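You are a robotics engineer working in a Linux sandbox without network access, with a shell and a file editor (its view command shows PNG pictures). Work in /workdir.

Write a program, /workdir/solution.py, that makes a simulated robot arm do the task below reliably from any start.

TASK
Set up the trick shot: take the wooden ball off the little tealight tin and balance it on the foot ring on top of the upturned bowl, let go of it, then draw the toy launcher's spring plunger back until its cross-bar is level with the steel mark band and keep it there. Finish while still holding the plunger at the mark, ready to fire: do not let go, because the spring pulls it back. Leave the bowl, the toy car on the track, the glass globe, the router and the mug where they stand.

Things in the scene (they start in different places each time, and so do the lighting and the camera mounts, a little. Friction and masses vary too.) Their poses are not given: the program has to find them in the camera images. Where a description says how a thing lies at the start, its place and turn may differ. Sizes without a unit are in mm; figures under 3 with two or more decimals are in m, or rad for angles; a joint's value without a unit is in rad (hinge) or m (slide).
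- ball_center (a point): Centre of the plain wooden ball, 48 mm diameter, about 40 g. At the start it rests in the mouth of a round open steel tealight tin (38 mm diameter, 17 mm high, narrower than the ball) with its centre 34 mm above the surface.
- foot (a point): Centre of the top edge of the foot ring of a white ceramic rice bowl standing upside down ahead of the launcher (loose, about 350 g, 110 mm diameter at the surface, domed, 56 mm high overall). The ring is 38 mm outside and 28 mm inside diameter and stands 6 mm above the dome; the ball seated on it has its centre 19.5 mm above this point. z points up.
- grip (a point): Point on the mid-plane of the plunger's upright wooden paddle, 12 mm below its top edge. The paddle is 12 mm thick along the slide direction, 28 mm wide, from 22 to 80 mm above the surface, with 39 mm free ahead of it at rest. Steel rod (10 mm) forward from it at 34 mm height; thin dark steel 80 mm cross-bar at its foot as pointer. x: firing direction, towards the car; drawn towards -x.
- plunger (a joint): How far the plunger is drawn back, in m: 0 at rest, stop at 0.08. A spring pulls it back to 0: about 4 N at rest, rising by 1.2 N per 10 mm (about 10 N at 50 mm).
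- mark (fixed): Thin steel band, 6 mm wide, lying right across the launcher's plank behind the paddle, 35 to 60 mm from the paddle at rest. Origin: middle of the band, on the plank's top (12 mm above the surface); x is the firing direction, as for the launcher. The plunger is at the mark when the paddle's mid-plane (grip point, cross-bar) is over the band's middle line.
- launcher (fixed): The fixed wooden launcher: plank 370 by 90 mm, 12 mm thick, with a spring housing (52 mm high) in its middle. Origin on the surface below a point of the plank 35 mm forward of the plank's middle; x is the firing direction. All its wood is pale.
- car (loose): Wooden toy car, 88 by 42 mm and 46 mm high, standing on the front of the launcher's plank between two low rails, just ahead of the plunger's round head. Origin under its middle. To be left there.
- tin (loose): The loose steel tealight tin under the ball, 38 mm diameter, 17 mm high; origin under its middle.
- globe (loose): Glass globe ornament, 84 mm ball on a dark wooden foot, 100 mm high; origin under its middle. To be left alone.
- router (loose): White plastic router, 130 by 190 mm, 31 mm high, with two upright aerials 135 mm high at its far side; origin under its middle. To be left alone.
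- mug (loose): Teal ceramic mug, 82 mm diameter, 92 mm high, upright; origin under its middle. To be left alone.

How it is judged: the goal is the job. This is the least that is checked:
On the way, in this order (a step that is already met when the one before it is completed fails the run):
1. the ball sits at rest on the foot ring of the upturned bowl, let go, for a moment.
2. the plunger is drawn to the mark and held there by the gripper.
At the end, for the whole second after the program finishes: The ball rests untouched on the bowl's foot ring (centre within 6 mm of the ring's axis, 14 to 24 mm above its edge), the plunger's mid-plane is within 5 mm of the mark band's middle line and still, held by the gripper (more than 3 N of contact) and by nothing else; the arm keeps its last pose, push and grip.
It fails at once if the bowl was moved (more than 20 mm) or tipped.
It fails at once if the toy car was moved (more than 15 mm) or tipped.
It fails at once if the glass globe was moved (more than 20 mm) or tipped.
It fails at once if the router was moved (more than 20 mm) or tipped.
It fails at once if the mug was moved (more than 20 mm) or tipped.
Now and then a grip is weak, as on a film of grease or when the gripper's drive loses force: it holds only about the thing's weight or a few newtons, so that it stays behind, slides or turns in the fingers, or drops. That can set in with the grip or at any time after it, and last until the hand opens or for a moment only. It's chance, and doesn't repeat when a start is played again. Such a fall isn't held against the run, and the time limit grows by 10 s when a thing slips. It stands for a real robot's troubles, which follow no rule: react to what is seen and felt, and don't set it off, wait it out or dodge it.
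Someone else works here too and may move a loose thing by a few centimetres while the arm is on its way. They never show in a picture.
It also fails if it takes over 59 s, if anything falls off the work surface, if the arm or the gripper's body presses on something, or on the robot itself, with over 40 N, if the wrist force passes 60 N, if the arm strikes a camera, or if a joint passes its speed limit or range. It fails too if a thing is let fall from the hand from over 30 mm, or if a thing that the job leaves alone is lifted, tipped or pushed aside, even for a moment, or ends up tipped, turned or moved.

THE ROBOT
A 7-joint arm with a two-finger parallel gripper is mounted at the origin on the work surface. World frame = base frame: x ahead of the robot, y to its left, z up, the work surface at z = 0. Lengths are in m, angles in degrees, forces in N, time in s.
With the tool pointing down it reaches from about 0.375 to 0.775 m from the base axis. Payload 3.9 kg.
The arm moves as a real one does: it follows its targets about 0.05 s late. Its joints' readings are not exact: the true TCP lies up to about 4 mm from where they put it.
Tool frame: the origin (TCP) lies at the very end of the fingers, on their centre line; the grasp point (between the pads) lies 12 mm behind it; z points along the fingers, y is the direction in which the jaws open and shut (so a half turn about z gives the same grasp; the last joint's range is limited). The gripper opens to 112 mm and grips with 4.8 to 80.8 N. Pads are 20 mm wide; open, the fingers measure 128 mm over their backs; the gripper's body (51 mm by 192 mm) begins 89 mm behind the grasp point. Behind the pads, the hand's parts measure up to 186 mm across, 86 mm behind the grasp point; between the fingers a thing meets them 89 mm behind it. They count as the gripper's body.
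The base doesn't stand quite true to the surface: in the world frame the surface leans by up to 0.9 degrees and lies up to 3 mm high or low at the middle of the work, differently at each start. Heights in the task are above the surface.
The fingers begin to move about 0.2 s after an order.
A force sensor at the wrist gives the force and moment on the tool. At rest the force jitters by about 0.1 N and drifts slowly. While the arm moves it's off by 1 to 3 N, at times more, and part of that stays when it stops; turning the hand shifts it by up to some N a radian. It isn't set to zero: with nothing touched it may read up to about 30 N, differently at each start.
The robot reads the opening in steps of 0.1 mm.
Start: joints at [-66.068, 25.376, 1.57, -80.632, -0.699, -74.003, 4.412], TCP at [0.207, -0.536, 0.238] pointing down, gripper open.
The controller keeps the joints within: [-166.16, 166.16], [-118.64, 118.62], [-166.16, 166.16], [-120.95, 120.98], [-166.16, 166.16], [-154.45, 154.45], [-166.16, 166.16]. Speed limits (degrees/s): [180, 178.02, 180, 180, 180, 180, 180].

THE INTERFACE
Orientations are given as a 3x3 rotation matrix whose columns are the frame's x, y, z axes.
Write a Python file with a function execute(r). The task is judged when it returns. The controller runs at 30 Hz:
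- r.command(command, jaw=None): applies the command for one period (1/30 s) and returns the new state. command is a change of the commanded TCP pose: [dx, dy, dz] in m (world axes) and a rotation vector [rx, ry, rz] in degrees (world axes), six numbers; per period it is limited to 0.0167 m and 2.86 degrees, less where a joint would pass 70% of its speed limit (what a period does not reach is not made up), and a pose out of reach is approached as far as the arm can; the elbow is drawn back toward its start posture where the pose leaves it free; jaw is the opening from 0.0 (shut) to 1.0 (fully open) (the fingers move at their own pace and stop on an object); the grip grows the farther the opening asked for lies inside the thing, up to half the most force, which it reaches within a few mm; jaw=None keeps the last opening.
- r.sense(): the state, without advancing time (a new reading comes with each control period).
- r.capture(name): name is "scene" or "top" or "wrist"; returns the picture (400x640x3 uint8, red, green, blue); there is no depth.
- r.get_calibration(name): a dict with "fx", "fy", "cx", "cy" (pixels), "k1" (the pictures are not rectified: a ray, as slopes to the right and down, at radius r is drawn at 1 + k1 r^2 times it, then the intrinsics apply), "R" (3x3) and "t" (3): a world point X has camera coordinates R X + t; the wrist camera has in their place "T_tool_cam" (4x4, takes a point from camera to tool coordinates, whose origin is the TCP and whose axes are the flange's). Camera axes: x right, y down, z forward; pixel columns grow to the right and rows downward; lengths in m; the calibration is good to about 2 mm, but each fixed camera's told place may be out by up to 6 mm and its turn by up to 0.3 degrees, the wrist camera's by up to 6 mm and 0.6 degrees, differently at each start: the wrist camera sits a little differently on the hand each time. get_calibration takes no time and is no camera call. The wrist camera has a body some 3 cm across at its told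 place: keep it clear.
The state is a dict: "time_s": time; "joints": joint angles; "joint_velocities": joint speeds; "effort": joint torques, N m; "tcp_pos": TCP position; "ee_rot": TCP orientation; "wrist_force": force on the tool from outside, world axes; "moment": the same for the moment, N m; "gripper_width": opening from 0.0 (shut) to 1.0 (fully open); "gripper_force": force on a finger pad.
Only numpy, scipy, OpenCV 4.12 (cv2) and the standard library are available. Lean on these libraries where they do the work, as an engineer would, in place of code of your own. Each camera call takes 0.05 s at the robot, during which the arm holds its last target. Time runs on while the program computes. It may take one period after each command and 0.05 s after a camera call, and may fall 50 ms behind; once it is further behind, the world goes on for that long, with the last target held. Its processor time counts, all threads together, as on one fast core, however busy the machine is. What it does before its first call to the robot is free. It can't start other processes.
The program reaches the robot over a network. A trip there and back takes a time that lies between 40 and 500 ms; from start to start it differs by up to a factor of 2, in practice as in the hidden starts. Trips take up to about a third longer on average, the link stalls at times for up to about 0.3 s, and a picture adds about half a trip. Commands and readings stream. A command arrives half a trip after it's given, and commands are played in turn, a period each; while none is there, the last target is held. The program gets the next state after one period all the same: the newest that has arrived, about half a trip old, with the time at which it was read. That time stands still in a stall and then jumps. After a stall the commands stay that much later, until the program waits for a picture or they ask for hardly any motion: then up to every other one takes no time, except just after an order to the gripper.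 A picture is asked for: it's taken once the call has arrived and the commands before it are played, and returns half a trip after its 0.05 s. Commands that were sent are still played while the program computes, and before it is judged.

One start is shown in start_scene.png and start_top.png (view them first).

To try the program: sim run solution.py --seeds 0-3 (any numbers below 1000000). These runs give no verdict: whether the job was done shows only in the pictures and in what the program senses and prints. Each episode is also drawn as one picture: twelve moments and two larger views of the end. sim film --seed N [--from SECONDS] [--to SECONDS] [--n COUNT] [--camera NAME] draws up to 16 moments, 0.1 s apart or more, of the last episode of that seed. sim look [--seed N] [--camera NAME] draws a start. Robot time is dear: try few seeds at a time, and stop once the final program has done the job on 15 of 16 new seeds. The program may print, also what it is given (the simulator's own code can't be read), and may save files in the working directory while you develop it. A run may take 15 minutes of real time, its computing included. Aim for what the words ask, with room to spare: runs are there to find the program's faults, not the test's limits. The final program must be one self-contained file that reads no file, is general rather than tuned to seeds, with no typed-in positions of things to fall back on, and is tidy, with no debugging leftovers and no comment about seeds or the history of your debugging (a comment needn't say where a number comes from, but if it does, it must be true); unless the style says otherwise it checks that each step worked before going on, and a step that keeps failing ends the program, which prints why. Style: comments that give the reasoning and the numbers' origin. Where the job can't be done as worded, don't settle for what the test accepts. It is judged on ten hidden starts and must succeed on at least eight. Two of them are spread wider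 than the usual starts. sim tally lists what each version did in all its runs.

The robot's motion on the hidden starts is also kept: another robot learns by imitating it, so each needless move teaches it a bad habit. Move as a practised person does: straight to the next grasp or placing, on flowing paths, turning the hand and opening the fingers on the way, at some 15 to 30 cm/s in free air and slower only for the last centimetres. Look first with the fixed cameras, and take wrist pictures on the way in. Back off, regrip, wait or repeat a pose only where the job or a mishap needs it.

View /workdir/start_scene.png

View /workdir/start_top.png

```bash
cd /workdir; ls -la; sim --help; sim run --help; sim look --help; sim film --help; nproc; python3 -c "import cv2,scipy,numpy;print(cv2.__version__,scipy.__version__,numpy.__version__)"
```

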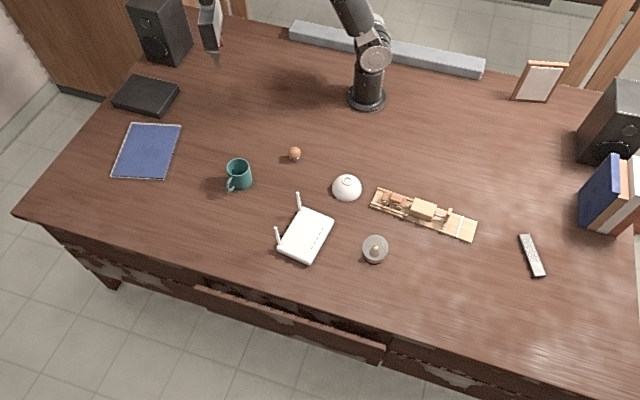

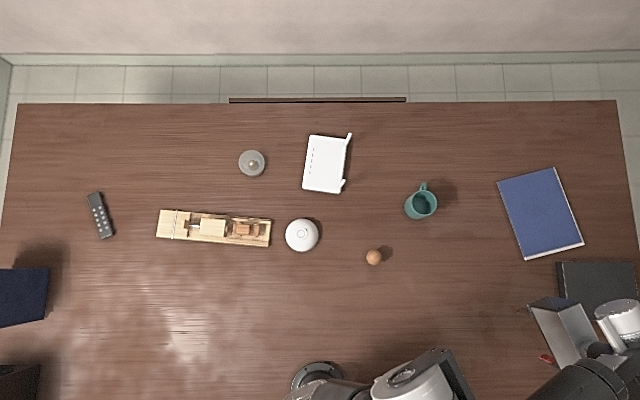

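```text
total 712
drwxr-xr-x  3 agent agent   4096 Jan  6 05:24 .
drwxr-xr-x 23 root  root    4096 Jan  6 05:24 ..
drwxr-xr-x  2 agent agent   4096 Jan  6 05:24 pics
-rw-r--r--  1 agent agent 365694 Jan  1  1970 start_scene.png
-rw-r--r--  1 agent agent 345971 Jan  1  1970 start_top.png
usage: sim [-h] {run,look,film,tally} ...

positional arguments:
  {run,look,film,tally}

options:
  -h, --help            show this help message and exit
usage: sim run [-h] [--seeds SEEDS] [--film] program

positional arguments:
  program

options:
  -h, --help     show this help message and exit
  --seeds SEEDS
  --film
usage: sim look [-h] [--seed SEED] [--camera CAMERA]

options:
  -h, --help       show this help message and exit
  --seed SEED
  --camera CAMERA
usage: sim film [-h] [--seed SEED] [--from START] [--to STOP] [--n N]
                [--camera CAMERA]

options:
  -h, --help       show this help message and exit
  --seed SEED
  --from START
  --to STOP
  --n N
  --camera CAMERA
4
4.12.0 1.16.1 2.3.5
```

```bash
cd /workdir; for s in 0 1 2; do sim look --seed $s; done; sim look --seed 0 --camera wrist; sim look --seed 0 --camera top; ls pics; sim tally
```

```text
picture: /workdir/pics/look_1.png
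picture: /workdir/pics/look_2.png
picture: /workdir/pics/look_3.png
picture: /workdir/pics/look_4.png
picture: /workdir/pics/look_5.png
look_1.png
look_2.png
look_3.png
look_4.png
look_5.png
no runs yet
```

View /workdir/pics/look_1.png

View /workdir/pics/look_2.png

View /workdir/pics/look_4.png

View /workdir/pics/look_5.png

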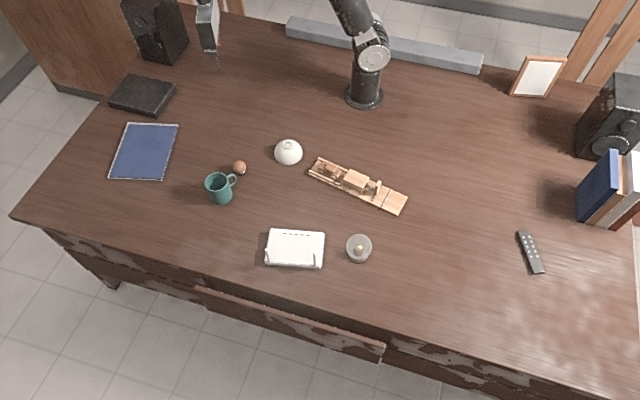

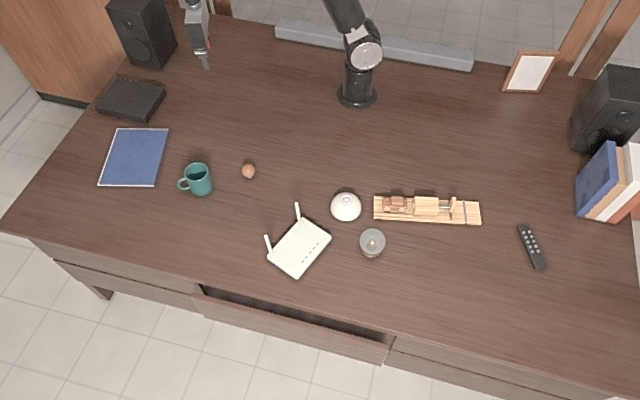

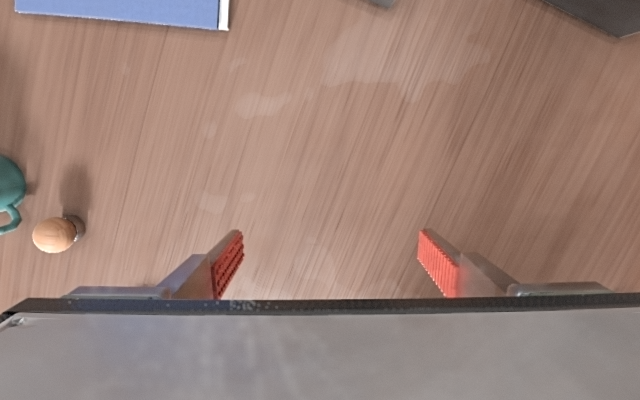

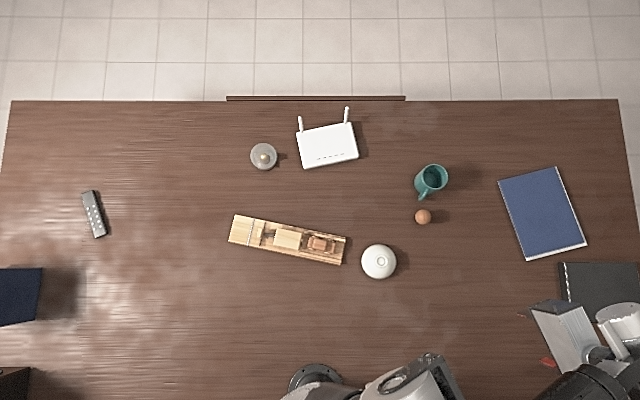

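```bash
cd /workdir; mkdir -p dev data; cat > dev/probe.py <<'E'
import numpy as np, pickle, time, os, glob
def execute(r):
    s=r.sense(); d={'s':s}
    for n in ('top','scene','wrist'):
        d[n]=r.capture(n); d['c'+n]=r.get_calibration(n); print(n, r.sense()['time_s'])
    k=len(glob.glob('/workdir/data/p_*.pkl'))
    np.set_printoptions(precision=4,suppress=True)
    print(s)
    for n in ('top','scene','wrist'): print(d['c'+n])
    pickle.dump(d,open('/workdir/data/p_%d_%d.pkl'%(k,int(d['top'].sum())%9973),'wb'))
E
time sim run dev/probe.py --seeds 0-1; ls data pics
```

```bash
cd /workdir; for s in $(seq 2 17); do sim look --seed $s --camera top; done | tail -2; python3 -c "
import cv2,numpy as np
ims=[cv2.imread('pics/look_%d.png'%i)[80:380,100:540] for i in range(6,22)]
cv2.imwrite('dev/m.png',np.vstack([np.hstack(ims[i*4:i*4+4]) for i in range(4)]))"
```

```text
seed 0: ran (1.78 s)
  peaks (forces smoothed over 0.04 s; joint_speed as a share of its limit): {'wrist_N': 0.03, 'joint_speed': 0.0}
  printed:
    top 0.125
    scene 0.2667
    wrist 0.4417
    {'time_s': 0.0, 'joints': array([-66.0676,  25.4118,   1.5749, -80.6741,  -0.6932, -74.0039,
             4.412 ]), 'joint_velocities': array([-0.0895, -0.0415, -0.0755, -0.0091,  0.0425,  0.1585,  0.0217]), 'effort': array([ -0.1514, -32.52  ,  -1.4886,  13.0821,  -0.7291,   0.0363,
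             0.0118]), 'tcp_pos': array([ 0.2072, -0.536 ,  0.2378]), 'ee_rot': array([[ 0.3606, -0.9327, -0.0005],
           [-0.9327, -0.3606,  0.0013],
           [-0.0014, -0.0001, -1.    ]]), 'wrist_force': array([  7.2791,  14.1455, -23.7035]), 'moment': array([ 0.463 , -0.021 ,  0.1266]), 'gripper_force': 0.0, 'gripper_width': 1.0000892060660125}
    {'fx': 365.7760791493969, 'fy': 365.7760791493969, 'cx': 320.7786178003408, 'cy': 197.70159941385026, 'k1': 0.024594558859459735, 'R': array([[-0.0073, -1.    , -0.0066],
           [-0.9834,  0.0084, -0.1814],
           [ 0.1814,  0.0052, -0.9834]]), 't': array([-0.0119,  0.5968,  1.1157])}
    {'fx': 448.46286813771655, 'fy': 448.46286813771655, 'cx': 322.63088033294724, 'cy': 197.47946828465328, 'k1': 0.04231175098742303, 'R': array([[-0.2939,  0.9557,  0.0148],
           [ 0.8039,  0.2555, -0.537 ],
           [-0.517 , -0.146 , -0.8434]]), 't': array([ 0.1667, -0.4283,  1.9335])}
    {'fx': 312.8680686274294, 'fy': 312.8680686274294, 'cx': 323.4256732409491, 'cy': 198.92455190955567, 'k1': -0.04227867387404819, 'T_tool_cam': array([[ 0.0013, -0.9733, -0.2294,  0.0701],
           [ 1.    ,  0.0015, -0.0007, -0.0018],
           [ 0.001 , -0.2294,  0.9733, -0.1909],
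           [ 0.    ,  0.    ,  0.    ,  1.    ]])}
seed 1: ran (1.67 s)
  peaks (forces smoothed over 0.04 s; joint_speed as a share of its limit): {'wrist_N': 0.02, 'joint_speed': 0.0}
  printed:
    top 0.0917
    scene 0.2333
    wrist 0.35
    {'time_s': 0.0, 'joints': array([-66.0685,  25.412 ,   1.5741, -80.6742,  -0.6935, -74.0035,
             4.4117]), 'joint_velocities': array([-0.0816, -0.0069,  0.1034,  0.0727,  0.0527,  0.072 ,  0.0255]), 'effort': array([  0.359 , -32.6264,  -1.2743,  13.0762,  -0.6757,   0.0325,
             0.0116]), 'tcp_pos': array([ 0.2072, -0.536 ,  0.2378]), 'ee_rot': array([[ 0.3605, -0.9327, -0.0005],
           [-0.9327, -0.3605,  0.0013],
           [-0.0014, -0.    , -1.    ]]), 'wrist_force': array([  2.1493, -13.3748,  -6.1093]), 'moment': array([ 0.0398, -0.016 ,  0.0231]), 'gripper_force': 0.0, 'gripper_width': 1.0000892060660125}
    {'fx': 365.7760791493969, 'fy': 365.7760791493969, 'cx': 320.7786178003408, 'cy': 197.70159941385026, 'k1': 0.024594558859459735, 'R': array([[-0.0199, -0.9998, -0.0035],
           [-0.9839,  0.0202, -0.1775],
           [ 0.1776, -0.0001, -0.9841]]), 't': array([0.0109, 0.5934, 1.139 ])}
    {'fx': 448.46286813771655, 'fy': 448.46286813771655, 'cx': 322.63088033294724, 'cy': 197.47946828465328, 'k1': 0.04231175098742303, 'R': array([[-0.2613,  0.9652,  0.0086],
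           [ 0.8027,  0.2223, -0.5534],
           [-0.5361, -0.1377, -0.8329]]), 't': array([ 0.1415, -0.439 ,  1.908 ])}
    {'fx': 312.8680686274294, 'fy': 312.8680686274294, 'cx': 323.4256732409491, 'cy': 198.92455190955567, 'k1': -0.04227867387404819, 'T_tool_cam': array([[ 0.0013, -0.9733, -0.2294,  0.0701],
           [ 1.    ,  0.0015, -0.0007, -0.0018],
           [ 0.001 , -0.2294,  0.9733, -0.1908],
           [ 0.    ,  0.    ,  0.    ,  1.    ]])}
2 run
data:
p_0_3854.pkl
p_1_8041.pkl

pics:
look_1.png
look_2.png
look_3.png
look_4.png
look_5.png

real	0m2.389s
user	0m0.023s
sys	0m0.004s
```

```text
picture: /workdir/pics/look_20.png
picture: /workdir/pics/look_21.png
```

View /workdir/dev/m.png

```bash
cd /workdir; python3 -c "
import cv2,numpy as np
a=cv2.imread('pics/look_5.png')[180:300,210:450];b=cv2.imread('start_top.png')[170:290,150:390]
cv2.imwrite('dev/m2.png',cv2.resize(np.vstack([a,b]),None,fx=5,fy=5,interpolation=cv2.INTER_CUBIC))"
```

View /workdir/dev/m2.png

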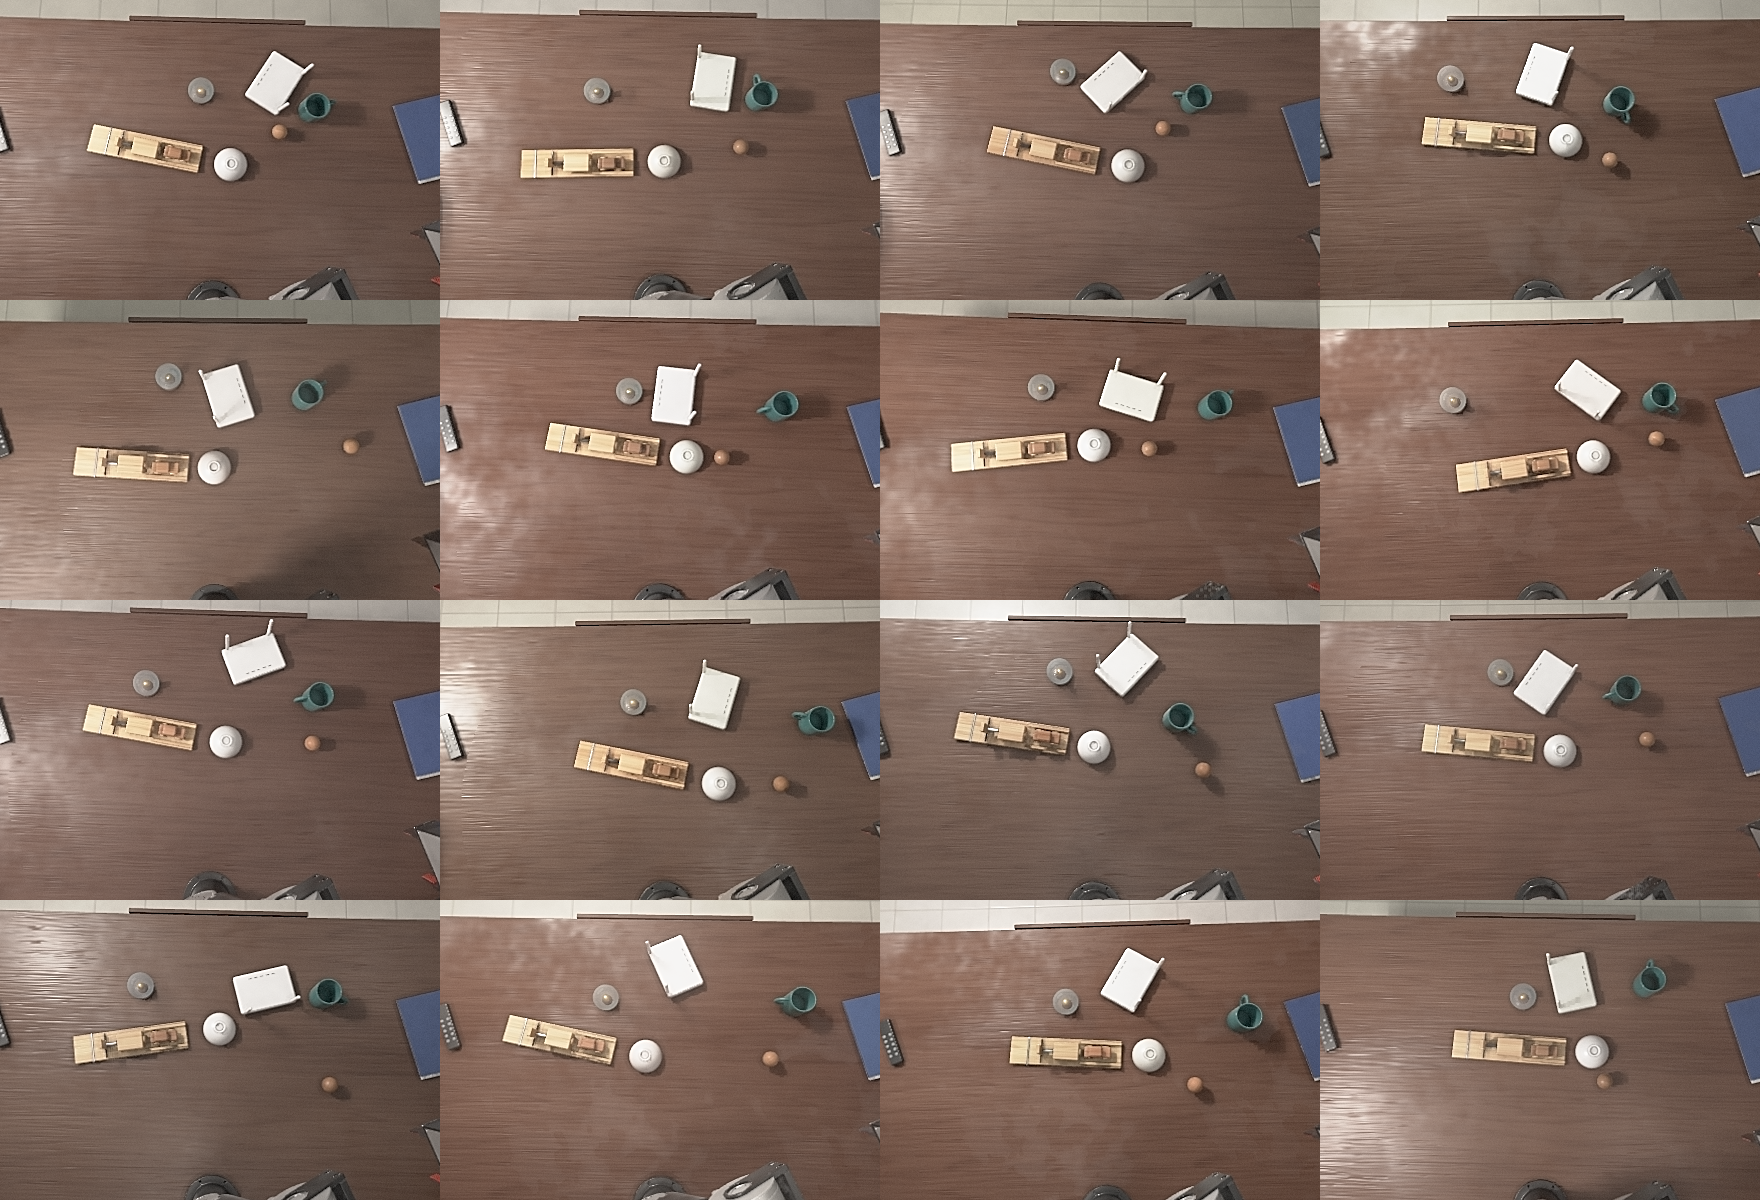

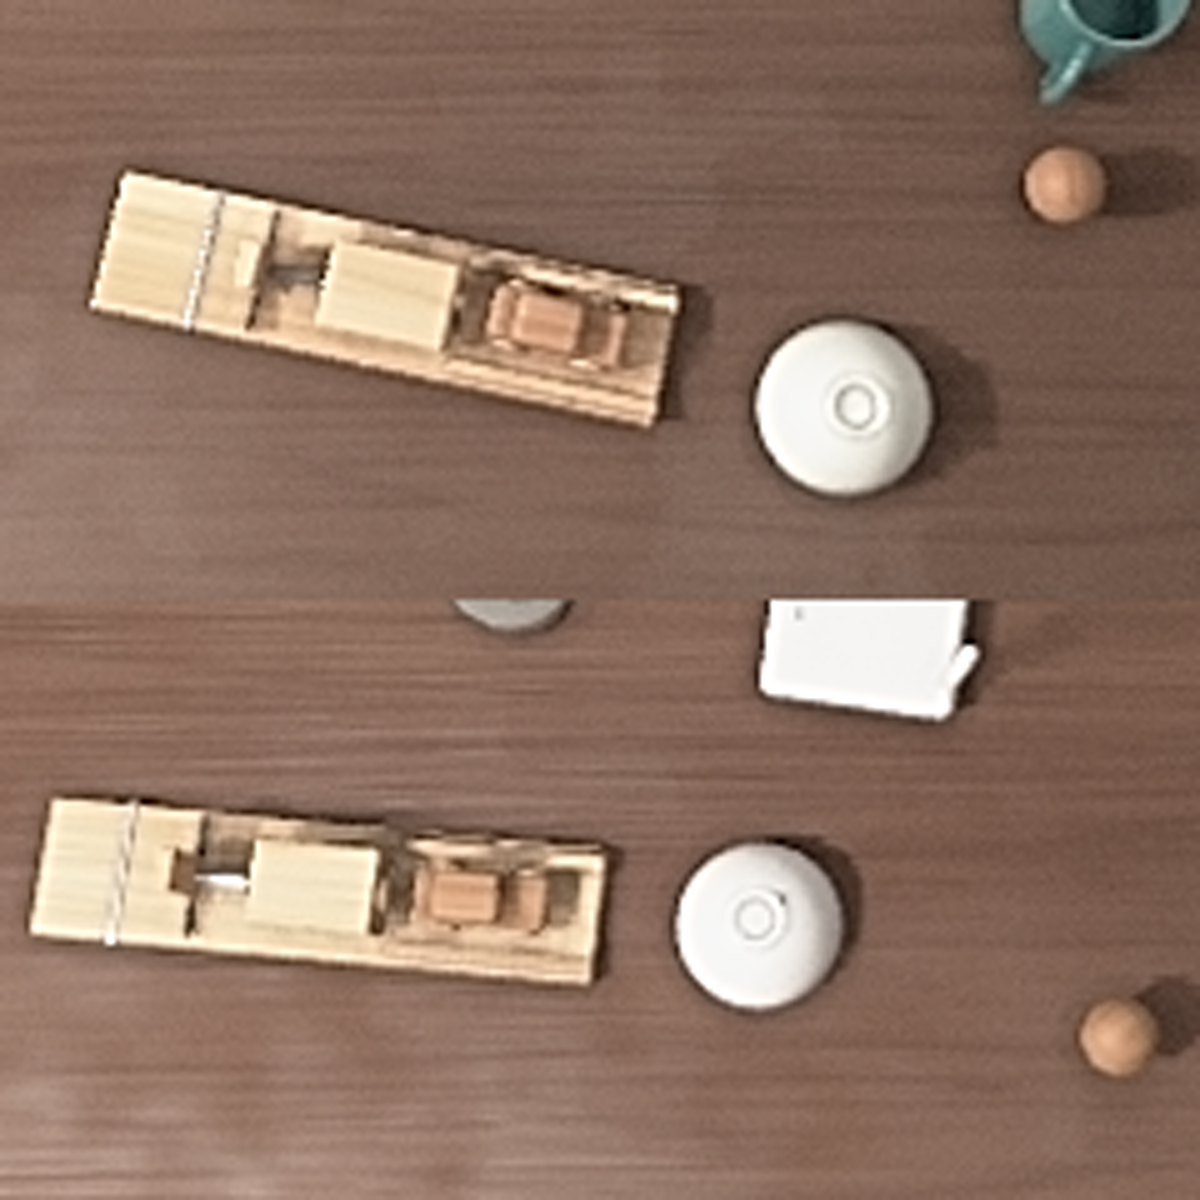

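```bash
cd /workdir; for s in $(seq 2 7); do sim look --seed $s --camera wrist; done | tail -1; python3 -c "
import cv2,numpy as np
ims=[cv2.imread('pics/look_%d.png'%i) for i in (4,22,23,24,25,26)]
t=[np.hstack([a[210:320,170:270],a[210:320,390:490]]) for a in ims]
cv2.imwrite('dev/m.png',cv2.resize(np.vstack([np.hstack(t[i*2:i*2+2]) for i in range(3)]),None,fx=4,fy=4,interpolation=cv2.INTER_CUBIC))"
```

View /workdir/dev/m.png

```text
picture: /workdir/pics/look_27.png
```

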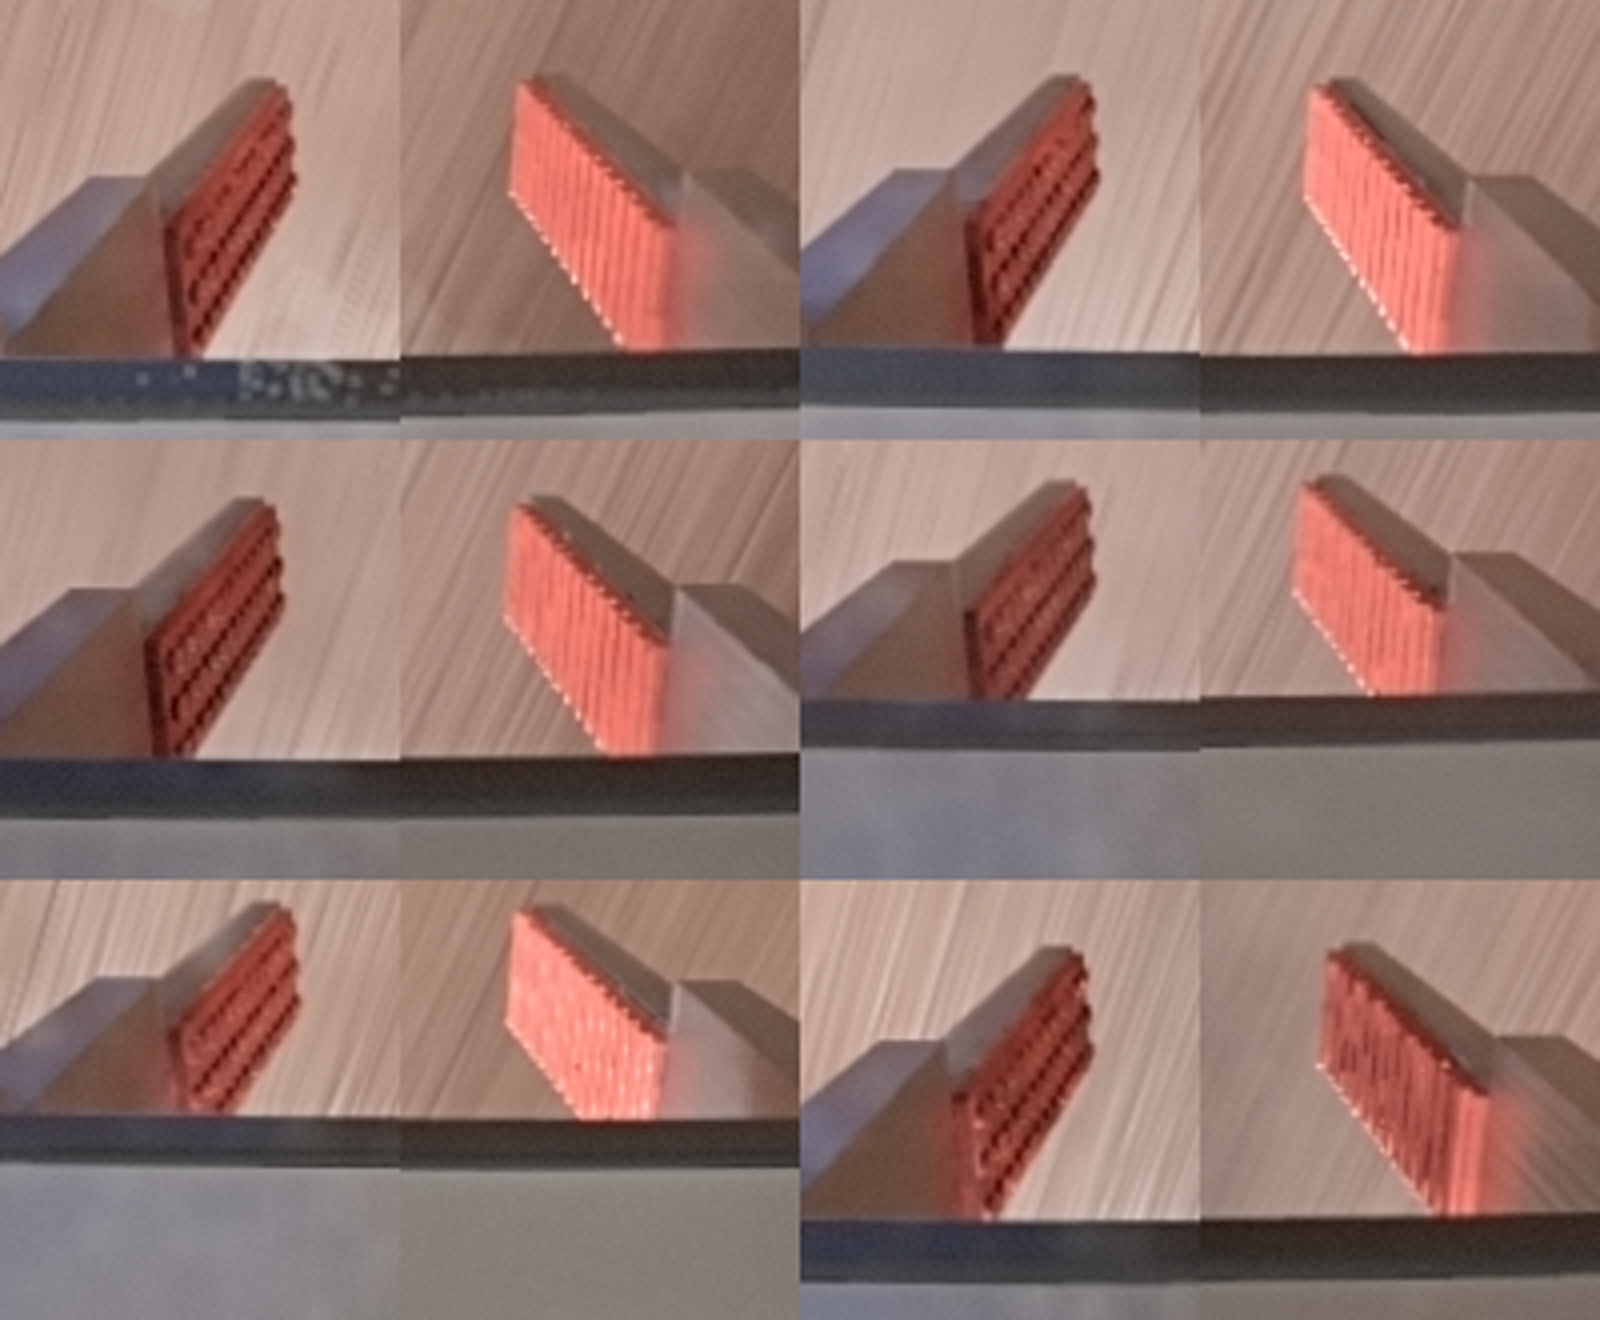

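```bash
cd /workdir; for s in $(seq 18 49); do sim look --seed $s --camera top; done | tail -1; python3 -c "
import cv2,numpy as np
ids=[6,8,9,10,15,16,17,21]
rows=[]
for i in ids:
    a=cv2.imread('pics/look_%d.png'%i)[80:380,60:580].astype(np.float32)
    B,G,R=a[...,0],a[...,1],a[...,2]
    f1=np.clip((G-B)*4,0,255); f2=np.clip((G-B)/(R+G+B+30)*2000,0,255); f3=np.clip((R-B)*2.2,0,255)
    rows.append(np.hstack([f1,f2,f3,a.min(2)]))
cv2.imwrite('dev/m.png',cv2.resize(np.vstack(rows).astype(np.uint8),None,fx=.7,fy=.7,interpolation=cv2.INTER_AREA))
ims=[cv2.imread('pics/look_%d.png'%i)[80:380,100:540] for i in range(28,60)]
cv2.imwrite('dev/m2.png',cv2.resize(np.vstack([np.hstack(ims[i*6:i*6+6]) for i in range(5)]),None,fx=.7,fy=.7,interpolation=cv2.INTER_AREA))"
```

View /workdir/dev/m.png

View /workdir/dev/m2.png

```text
picture: /workdir/pics/look_59.png
```

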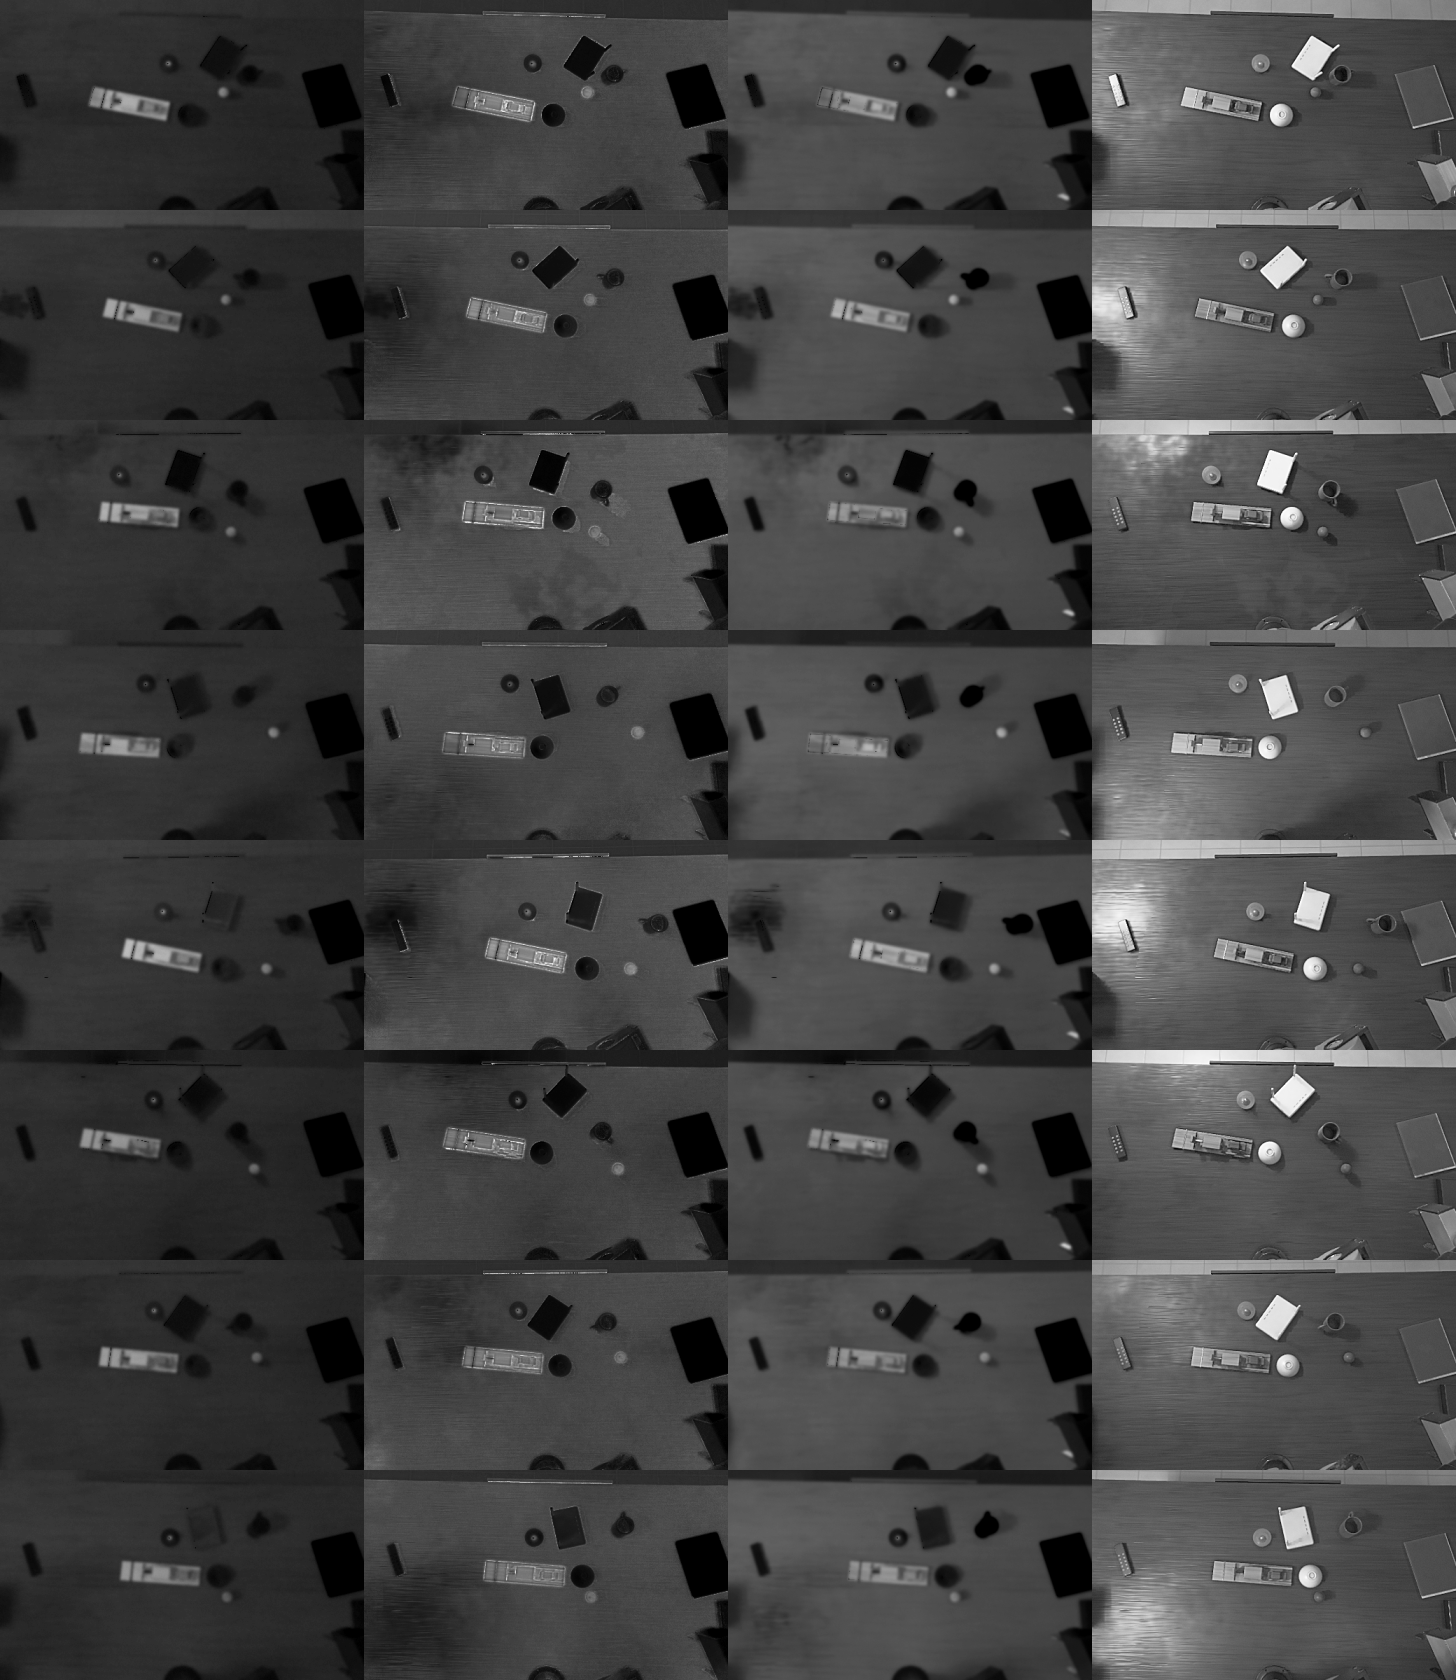

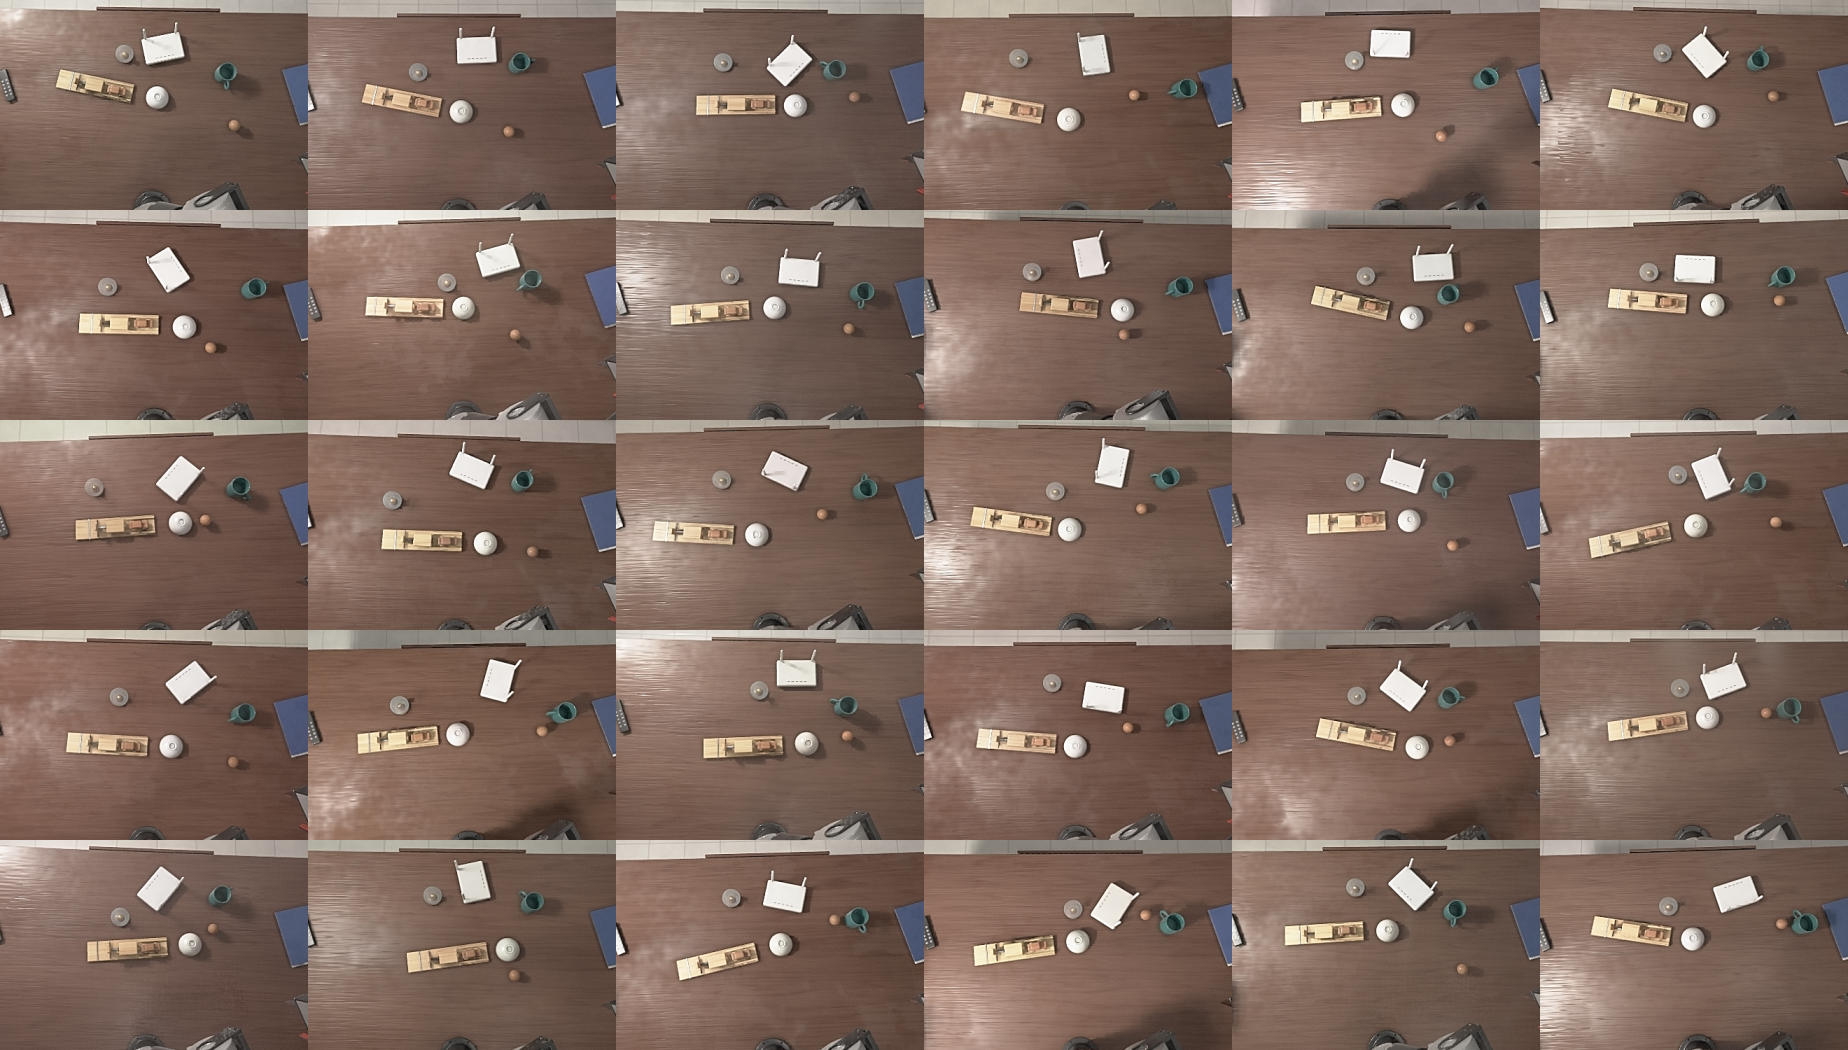

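```bash
cd /workdir; cat > dev/base.py <<'E'
import cv2
import numpy as np
from scipy.ndimage import map_coordinates, uniform_filter1d
from scipy.optimize import least_squares
from scipy.spatial.transform import Rotation
cv2.setNumThreads(1)
DT=1/30
UP=np.array([0,0,1.])
def heading(a): return np.array([np.cos(a),np.sin(a),0.])
def hand_rotation(yaw):
    c,s=np.cos(yaw),np.sin(yaw)
    return np.array([[c,s,0],[s,-c,0],[0,0,-1.]])
class View:
    def __init__(self,image,cal,R,t):
        self.rgb=image.astype(np.float32); self.f=np.array([cal['fx'],cal['fy']]); self.c=np.array([cal['cx'],cal['cy']]); self.k1=cal['k1']
        self.R=np.asarray(R); self.t=np.asarray(t); self.eye=-self.R.T@self.t
    def project(self,X):
        P=X@self.R.T+self.t
        s=P[...,:2]/np.maximum(P[...,2:],1e-3)
        return s*(1+self.k1*np.minimum((s*s).sum(-1,keepdims=True),4))*self.f+self.c
    def rays(self,uv):
        d=(np.asarray(uv,float)-self.c)/self.f; s=d
        for _ in range(6): s=d/(1+self.k1*(s*s).sum(-1,keepdims=True))
        v=np.concatenate([s,np.ones_like(s[...,:1])],-1)@self.R
        return v/np.linalg.norm(v,axis=-1,keepdims=True)
    def on_plane(self,uv,z):
        v=self.rays(uv); return self.eye+v*((z-self.eye[2])/v[...,2:])
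    def sample(self,X,img=None):
        uv=self.project(X).astype(np.float32)
        return cv2.remap(self.rgb if img is None else img,uv[...,0],uv[...,1],cv2.INTER_LINEAR,borderMode=cv2.BORDER_REPLICATE)
def grid(c,yaw,hx,hy,step):
    a=np.arange(-round(hx/step),round(hx/step)+1)*step; b=np.arange(-round(hy/step),round(hy/step)+1)*step
    return c+a[:,None,None]*heading(yaw)+b[None,:,None]*heading(yaw+np.pi/2)
def disc(r0,r1,step):
    n=int(np.ceil(r1/step)); d=np.hypot(*np.mgrid[-n:n+1,-n:n+1])*step
    k=((d>=r0)&(d<=r1)).astype(np.float32); return k/k.sum()
def wood(rgb): return rgb[...,1]-rgb[...,2]
def find_launcher(v):
    st=.005
    X=grid(np.array([.5,0,.012]),0,.45,.75,st); w=wood(v.sample(X))
    w=np.clip(w-np.median(w),0,25)
    best=(-1,)
    n=48; a,b=np.mgrid[-n:n+1,-n:n+1]*st
    for ang in np.radians(np.arange(0,180,4)):
        l=np.abs(a*np.cos(ang)+b*np.sin(ang)); c=np.abs(-a*np.sin(ang)+b*np.cos(ang))
        i=(l<.185)&(c<.045); o=(l<.215)&(c<.075)&~i
        s=cv2.filter2D(w,-1,(i/i.sum()-o/o.sum()).astype(np.float32))
        k=np.unravel_index(s.argmax(),s.shape)
        if s[k]>best[0]: best=(s[k],X[k],ang)
    return best
def blob(img,r,st,w=.012):
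    return cv2.filter2D(img,-1,disc(0,r*.85,st))-cv2.filter2D(img,-1,disc(r*1.15,r*1.15+w,st))
def coarse(v):
    s,c,ang=find_launcher(v)
    best=(-1,)
    for a in (ang,ang-np.pi):
        X=grid(c+.28*heading(a),a,.2,.2,.003); X[...,2]=.01
        b=blob(v.sample(X).min(2),.055,.003); b[np.linalg.norm(X-X[67,67],axis=2)>.1]=-1
        k=np.unravel_index(b.argmax(),b.shape)
        if b[k]>best[0]: best=(b[k],X[k],a)
    sb,bowl,yaw=best
    X=grid(np.array([.5,0,.034]),0,.35,.65,.003); im=v.sample(X)
    b=blob(im[...,0]+im[...,1]-2*im[...,2],.024,.003)
    d=X-c; b[(np.abs(d@heading(yaw))<.2)&(np.abs(d@heading(yaw+np.pi/2))<.065)]=-1
    k=np.unravel_index(b.argmax(),b.shape); ball=X[k]; s1=b[k]; b[np.linalg.norm(X-ball,axis=2)<.05]=0
    return dict(plank=c,yaw=yaw,bowl=bowl,ball=ball,sc=(s,sb,s1,b.max()))
class Arm:
    def __init__(s,r): s.r=r; s.state=r.sense(); s.pos=np.array(s.state['tcp_pos']); s.rot=np.array(s.state['ee_rot'])
    def hold(s,t,jaw=None):
        for _ in range(round(t/DT)): s.state=s.r.command(np.zeros(6),jaw)
    def move(s,p,yaw,v=.25,jaw=None):
        p=np.array(p); rv=Rotation.from_matrix(hand_rotation(yaw)@s.rot.T).as_rotvec(degrees=True); d=p-s.pos
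        n=int(max(np.linalg.norm(d)/v*1.5,np.linalg.norm(rv)/50,.5)/DT); u=np.linspace(0,1,n+1); u=u**3*(10-15*u+6*u*u)
        for du in np.diff(u): s.state=s.r.command(np.r_[d*du,rv*du],jaw)
        s.pos=p; s.rot=hand_rotation(yaw)
E
cat > dev/t_coarse.py <<'E'
import sys,pickle,time; sys.path.insert(0,'dev')
from base import *
d=pickle.load(open('data/p_0_3854.pkl','rb')); c=d['ctop']
np.set_printoptions(precision=3,suppress=True)
for i in [5]+list(range(6,22))+list(range(28,60)):
    v=View(cv2.imread('pics/look_%d.png'%i)[...,::-1],c,c['R'],c['t']); t=time.time(); o=coarse(v)
    print(i,o['plank'][:2],round(np.degrees(o['yaw'])),o['bowl'][:2],o['ball'][:2],np.array(o['sc']).round(),round(time.time()-t,2))
E
python3 dev/t_coarse.py
cat > dev/fly.py <<'E'
exec(open('/workdir/dev/base.py').read())
import pickle
def execute(r):
    np.set_printoptions(precision=4,suppress=True,linewidth=200)
    A=Arm(r); log=[]
    def cap(n,tag):
        t0=r.sense()['time_s']; im=r.capture(n); s=r.sense(); log.append(dict(tag=tag,name=n,im=im,s=s,cal=r.get_calibration(n)))
        print(tag,t0,s['time_s'],(s['tcp_pos']-A.pos)*1e3,Rotation.from_matrix(s['ee_rot']@A.rot.T).as_rotvec(degrees=True),s['joints'].round(),s['wrist_force']); return im
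    im=cap('top','top'); c=r.get_calibration('top'); o=coarse(View(im,c,c['R'],c['t'])); print(o)
    cap('wrist','start')
    b=o['ball']; y=np.radians(-20)
    A.move([b[0],b[1],.16],y,jaw=.75); A.hold(.1); cap('wrist','ball_hi')
    A.move([b[0],b[1],.105],y); A.hold(.1); cap('wrist','ball_lo');A.hold(.3); cap('wrist','ball_lo2')
    b=o['bowl']
    A.move(np.array([b[0],b[1],.125])-.04*heading(y),y); A.hold(.1); cap('wrist','bowl_a')
    A.move(np.array([b[0],b[1],.075]),y); A.hold(.1); cap('wrist','bowl_b')
    A.move(np.array([b[0],b[1],.13]),y); A.hold(.1); cap('wrist','bowl_c')
    y=o['yaw']+np.pi/2; p=o['plank']-.095*heading(o['yaw'])
    A.move([p[0],p[1],.13],y,jaw=.5); A.hold(.1); cap('wrist','pad_hi'); cap('top','top2'); cap('scene','scene2')
    A.move([p[0],p[1],.10],y,jaw=.35); A.hold(.3); cap('wrist','pad_lo')
    pickle.dump(log,open('/workdir/data/fly_%d.pkl'%(int(im.sum())%9973),'wb'))
E
```

```text
5 [0.465 0.12 ] -104 [ 0.388 -0.177] [ 0.527 -0.33 ] [ 16. 158.  56.  27.] 0.17
6 [0.505 0.255] -104 [ 0.449 -0.02 ] [ 0.548 -0.189] [ 18. 146.  52.  27.] 0.15
7 [0.455 0.28 ] -92 [ 0.457 -0.   ] [ 0.497 -0.255] [ 16. 132.  38.  26.] 0.15
8 [0.5   0.195] -104 [ 0.442 -0.076] [ 0.56  -0.201] [ 16. 130.  47.  22.] 0.15
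9 [0.55 0.21] -96 [ 0.532 -0.076] [ 0.458 -0.219] [ 16. 154.  41.  30.] 0.15
10 [0.45 0.3 ] -96 [0.434 0.035] [ 0.494 -0.42 ] [ 15. 129.  50.  26.] 0.15
11 [0.515 0.195] -100 [ 0.471 -0.072] [ 0.464 -0.192] [ 16. 153.  38.  30.] 0.15
12 [0.495 0.305] -84 [0.508 0.034] [ 0.491 -0.153] [ 15. 159.  39.  30.] 0.15
13 [0.435 0.095] -80 [ 0.472 -0.165] [ 0.524 -0.375] [ 15. 161.  48.  27.] 0.15
14 [0.575 0.275] -100 [ 0.522 -0.006] [ 0.509 -0.294] [ 18. 140.  55.  27.] 0.15
15 [0.45  0.105] -104 [ 0.383 -0.176] [ 0.377 -0.378] [ 17. 140.  48.  37.] 0.15
16 [0.56 0.3 ] -100 [0.512 0.03 ] [ 0.422 -0.324] [ 15. 138.  46.  28.] 0.15
17 [0.525 0.21 ] -96 [ 0.494 -0.053] [ 0.521 -0.345] [ 15. 130.  36.  25.] 0.15
18 [0.525 0.305] -84 [0.571 0.013] [ 0.377 -0.342] [ 15. 140.  38.  24.] 0.15
19 [0.54 0.34] -104 [0.482 0.057] [ 0.458 -0.351] [ 15. 137.  46.  30.] 0.14
20 [0.49 0.12] -92 [ 0.481 -0.151] [ 0.377 -0.294] [ 16. 146.  48.  30.] 0.15
21 [0.5  0.11] -96 [ 0.484 -0.158] [ 0.386 -0.198] [ 14. 139.  29.  25.] 0.14
28 [0.595 0.29 ] -104 [ 0.534 -0.005] [ 0.392 -0.36 ] [ 16. 138.  47.  27.] 0.14
29 [0.52 0.29] -104 [0.465 0.018] [ 0.368 -0.204] [ 16. 132.  52.  29.] 0.14
30 [0.5  0.17] -92 [ 0.49  -0.107] [ 0.521 -0.39 ] [ 17. 151.  38.  24.] 0.14
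31 [0.49  0.365] -100 [0.427 0.058] [ 0.533 -0.258] [ 14. 142.  49.  37.] 0.14
32 [0.475 0.215] -88 [ 0.488 -0.068] [ 0.344 -0.243] [ 14. 149.  52.  28.] 0.14
33 [0.5   0.225] -104 [ 0.442 -0.034] [ 0.524 -0.366] [ 17. 146.  43.  28.] 0.14
34 [0.455 0.17 ] -92 [ 0.436 -0.131] [ 0.338 -0.246] [ 19. 160.  51.  27.] 0.15
35 [0.54 0.28] -92 [0.533 0.003] [ 0.398 -0.234] [ 11. 134.  39.  31.] 0.14
36 [0.515 0.29 ] -88 [ 0.532 -0.011] [ 0.422 -0.354] [ 18. 138.  50.  24.] 0.14
37 [0.54  0.095] -96 [ 0.512 -0.199] [ 0.398 -0.201] [ 15. 144.  43.  29.] 0.14
38 [0.555 0.175] -104 [ 0.479 -0.107] [ 0.428 -0.378] [ 16. 144.  50.  25.] 0.14
39 [0.565 0.225] -96 [ 0.542 -0.078] [ 0.551 -0.396] [ 17. 145.  60.  28.] 0.14
40 [0.49 0.19] -88 [ 0.507 -0.114] [ 0.512 -0.234] [ 15. 136.  48.  30.] 0.15
41 [0.425 0.195] -92 [ 0.409 -0.097] [ 0.365 -0.312] [ 17. 153.  34.  27.] 0.14
42 [0.465 0.365] -96 [0.45  0.076] [ 0.539 -0.24 ] [ 13. 138.  48.  27.] 0.14
43 [0.52  0.325] -100 [0.472 0.055] [ 0.563 -0.294] [ 16. 142.  53.  28.] 0.14
44 [0.51 0.19] -88 [ 0.511 -0.099] [ 0.392 -0.297] [ 17. 136.  58.  24.] 0.14
45 [0.435 0.31 ] -80 [0.492 0.005] [ 0.5   -0.375] [ 13. 132.  49.  25.] 0.15
46 [0.455 0.23 ] -96 [ 0.442 -0.068] [ 0.362 -0.351] [ 14. 140.  36.  28.] 0.15
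47 [0.475 0.31 ] -84 [0.495 0.034] [ 0.503 -0.366] [ 16. 146.  48.  27.] 0.15
48 [0.445 0.135] -88 [ 0.455 -0.16 ] [ 0.482 -0.351] [ 16. 121.  51.  24.] 0.15
49 [0.47  0.295] -96 [0.442 0.028] [ 0.521 -0.228] [ 15. 154.  50.  27.] 0.15
50 [0.495 0.15 ] -104 [ 0.431 -0.132] [ 0.458 -0.288] [ 16. 149.  43.  26.] 0.15
51 [0.54  0.225] -84 [ 0.578 -0.053] [ 0.59  -0.336] [ 16. 139.  47.  23.] 0.15
52 [0.48  0.135] -88 [ 0.499 -0.16 ] [ 0.563 -0.273] [ 16. 123.  40.  23.] 0.14
53 [0.44  0.075] -84 [ 0.469 -0.203] [ 0.35  -0.231] [ 15. 129.  38.  25.] 0.15
54 [0.425 0.25 ] -76 [ 0.497 -0.039] [ 0.605 -0.3  ] [ 15. 145.  44.  28.] 0.15
55 [0.475 0.305] -84 [0.509 0.015] [ 0.626 -0.318] [ 17. 139.  50.  31.] 0.16
56 [0.555 0.3  ] -88 [0.565 0.005] [ 0.374 -0.339] [ 16. 131.  40.  23.] 0.15
57 [0.565 0.305] -100 [0.521 0.019] [ 0.584 -0.408] [ 17. 143.  53.  25.] 0.15
58 [0.475 0.13 ] -88 [ 0.485 -0.153] [ 0.515 -0.345] [ 15. 136.  56.  26.] 0.15
59 [0.495 0.27 ] -88 [ 0.517 -0.006] [ 0.395 -0.237] [ 16. 143.  48.  27.] 0.16
```

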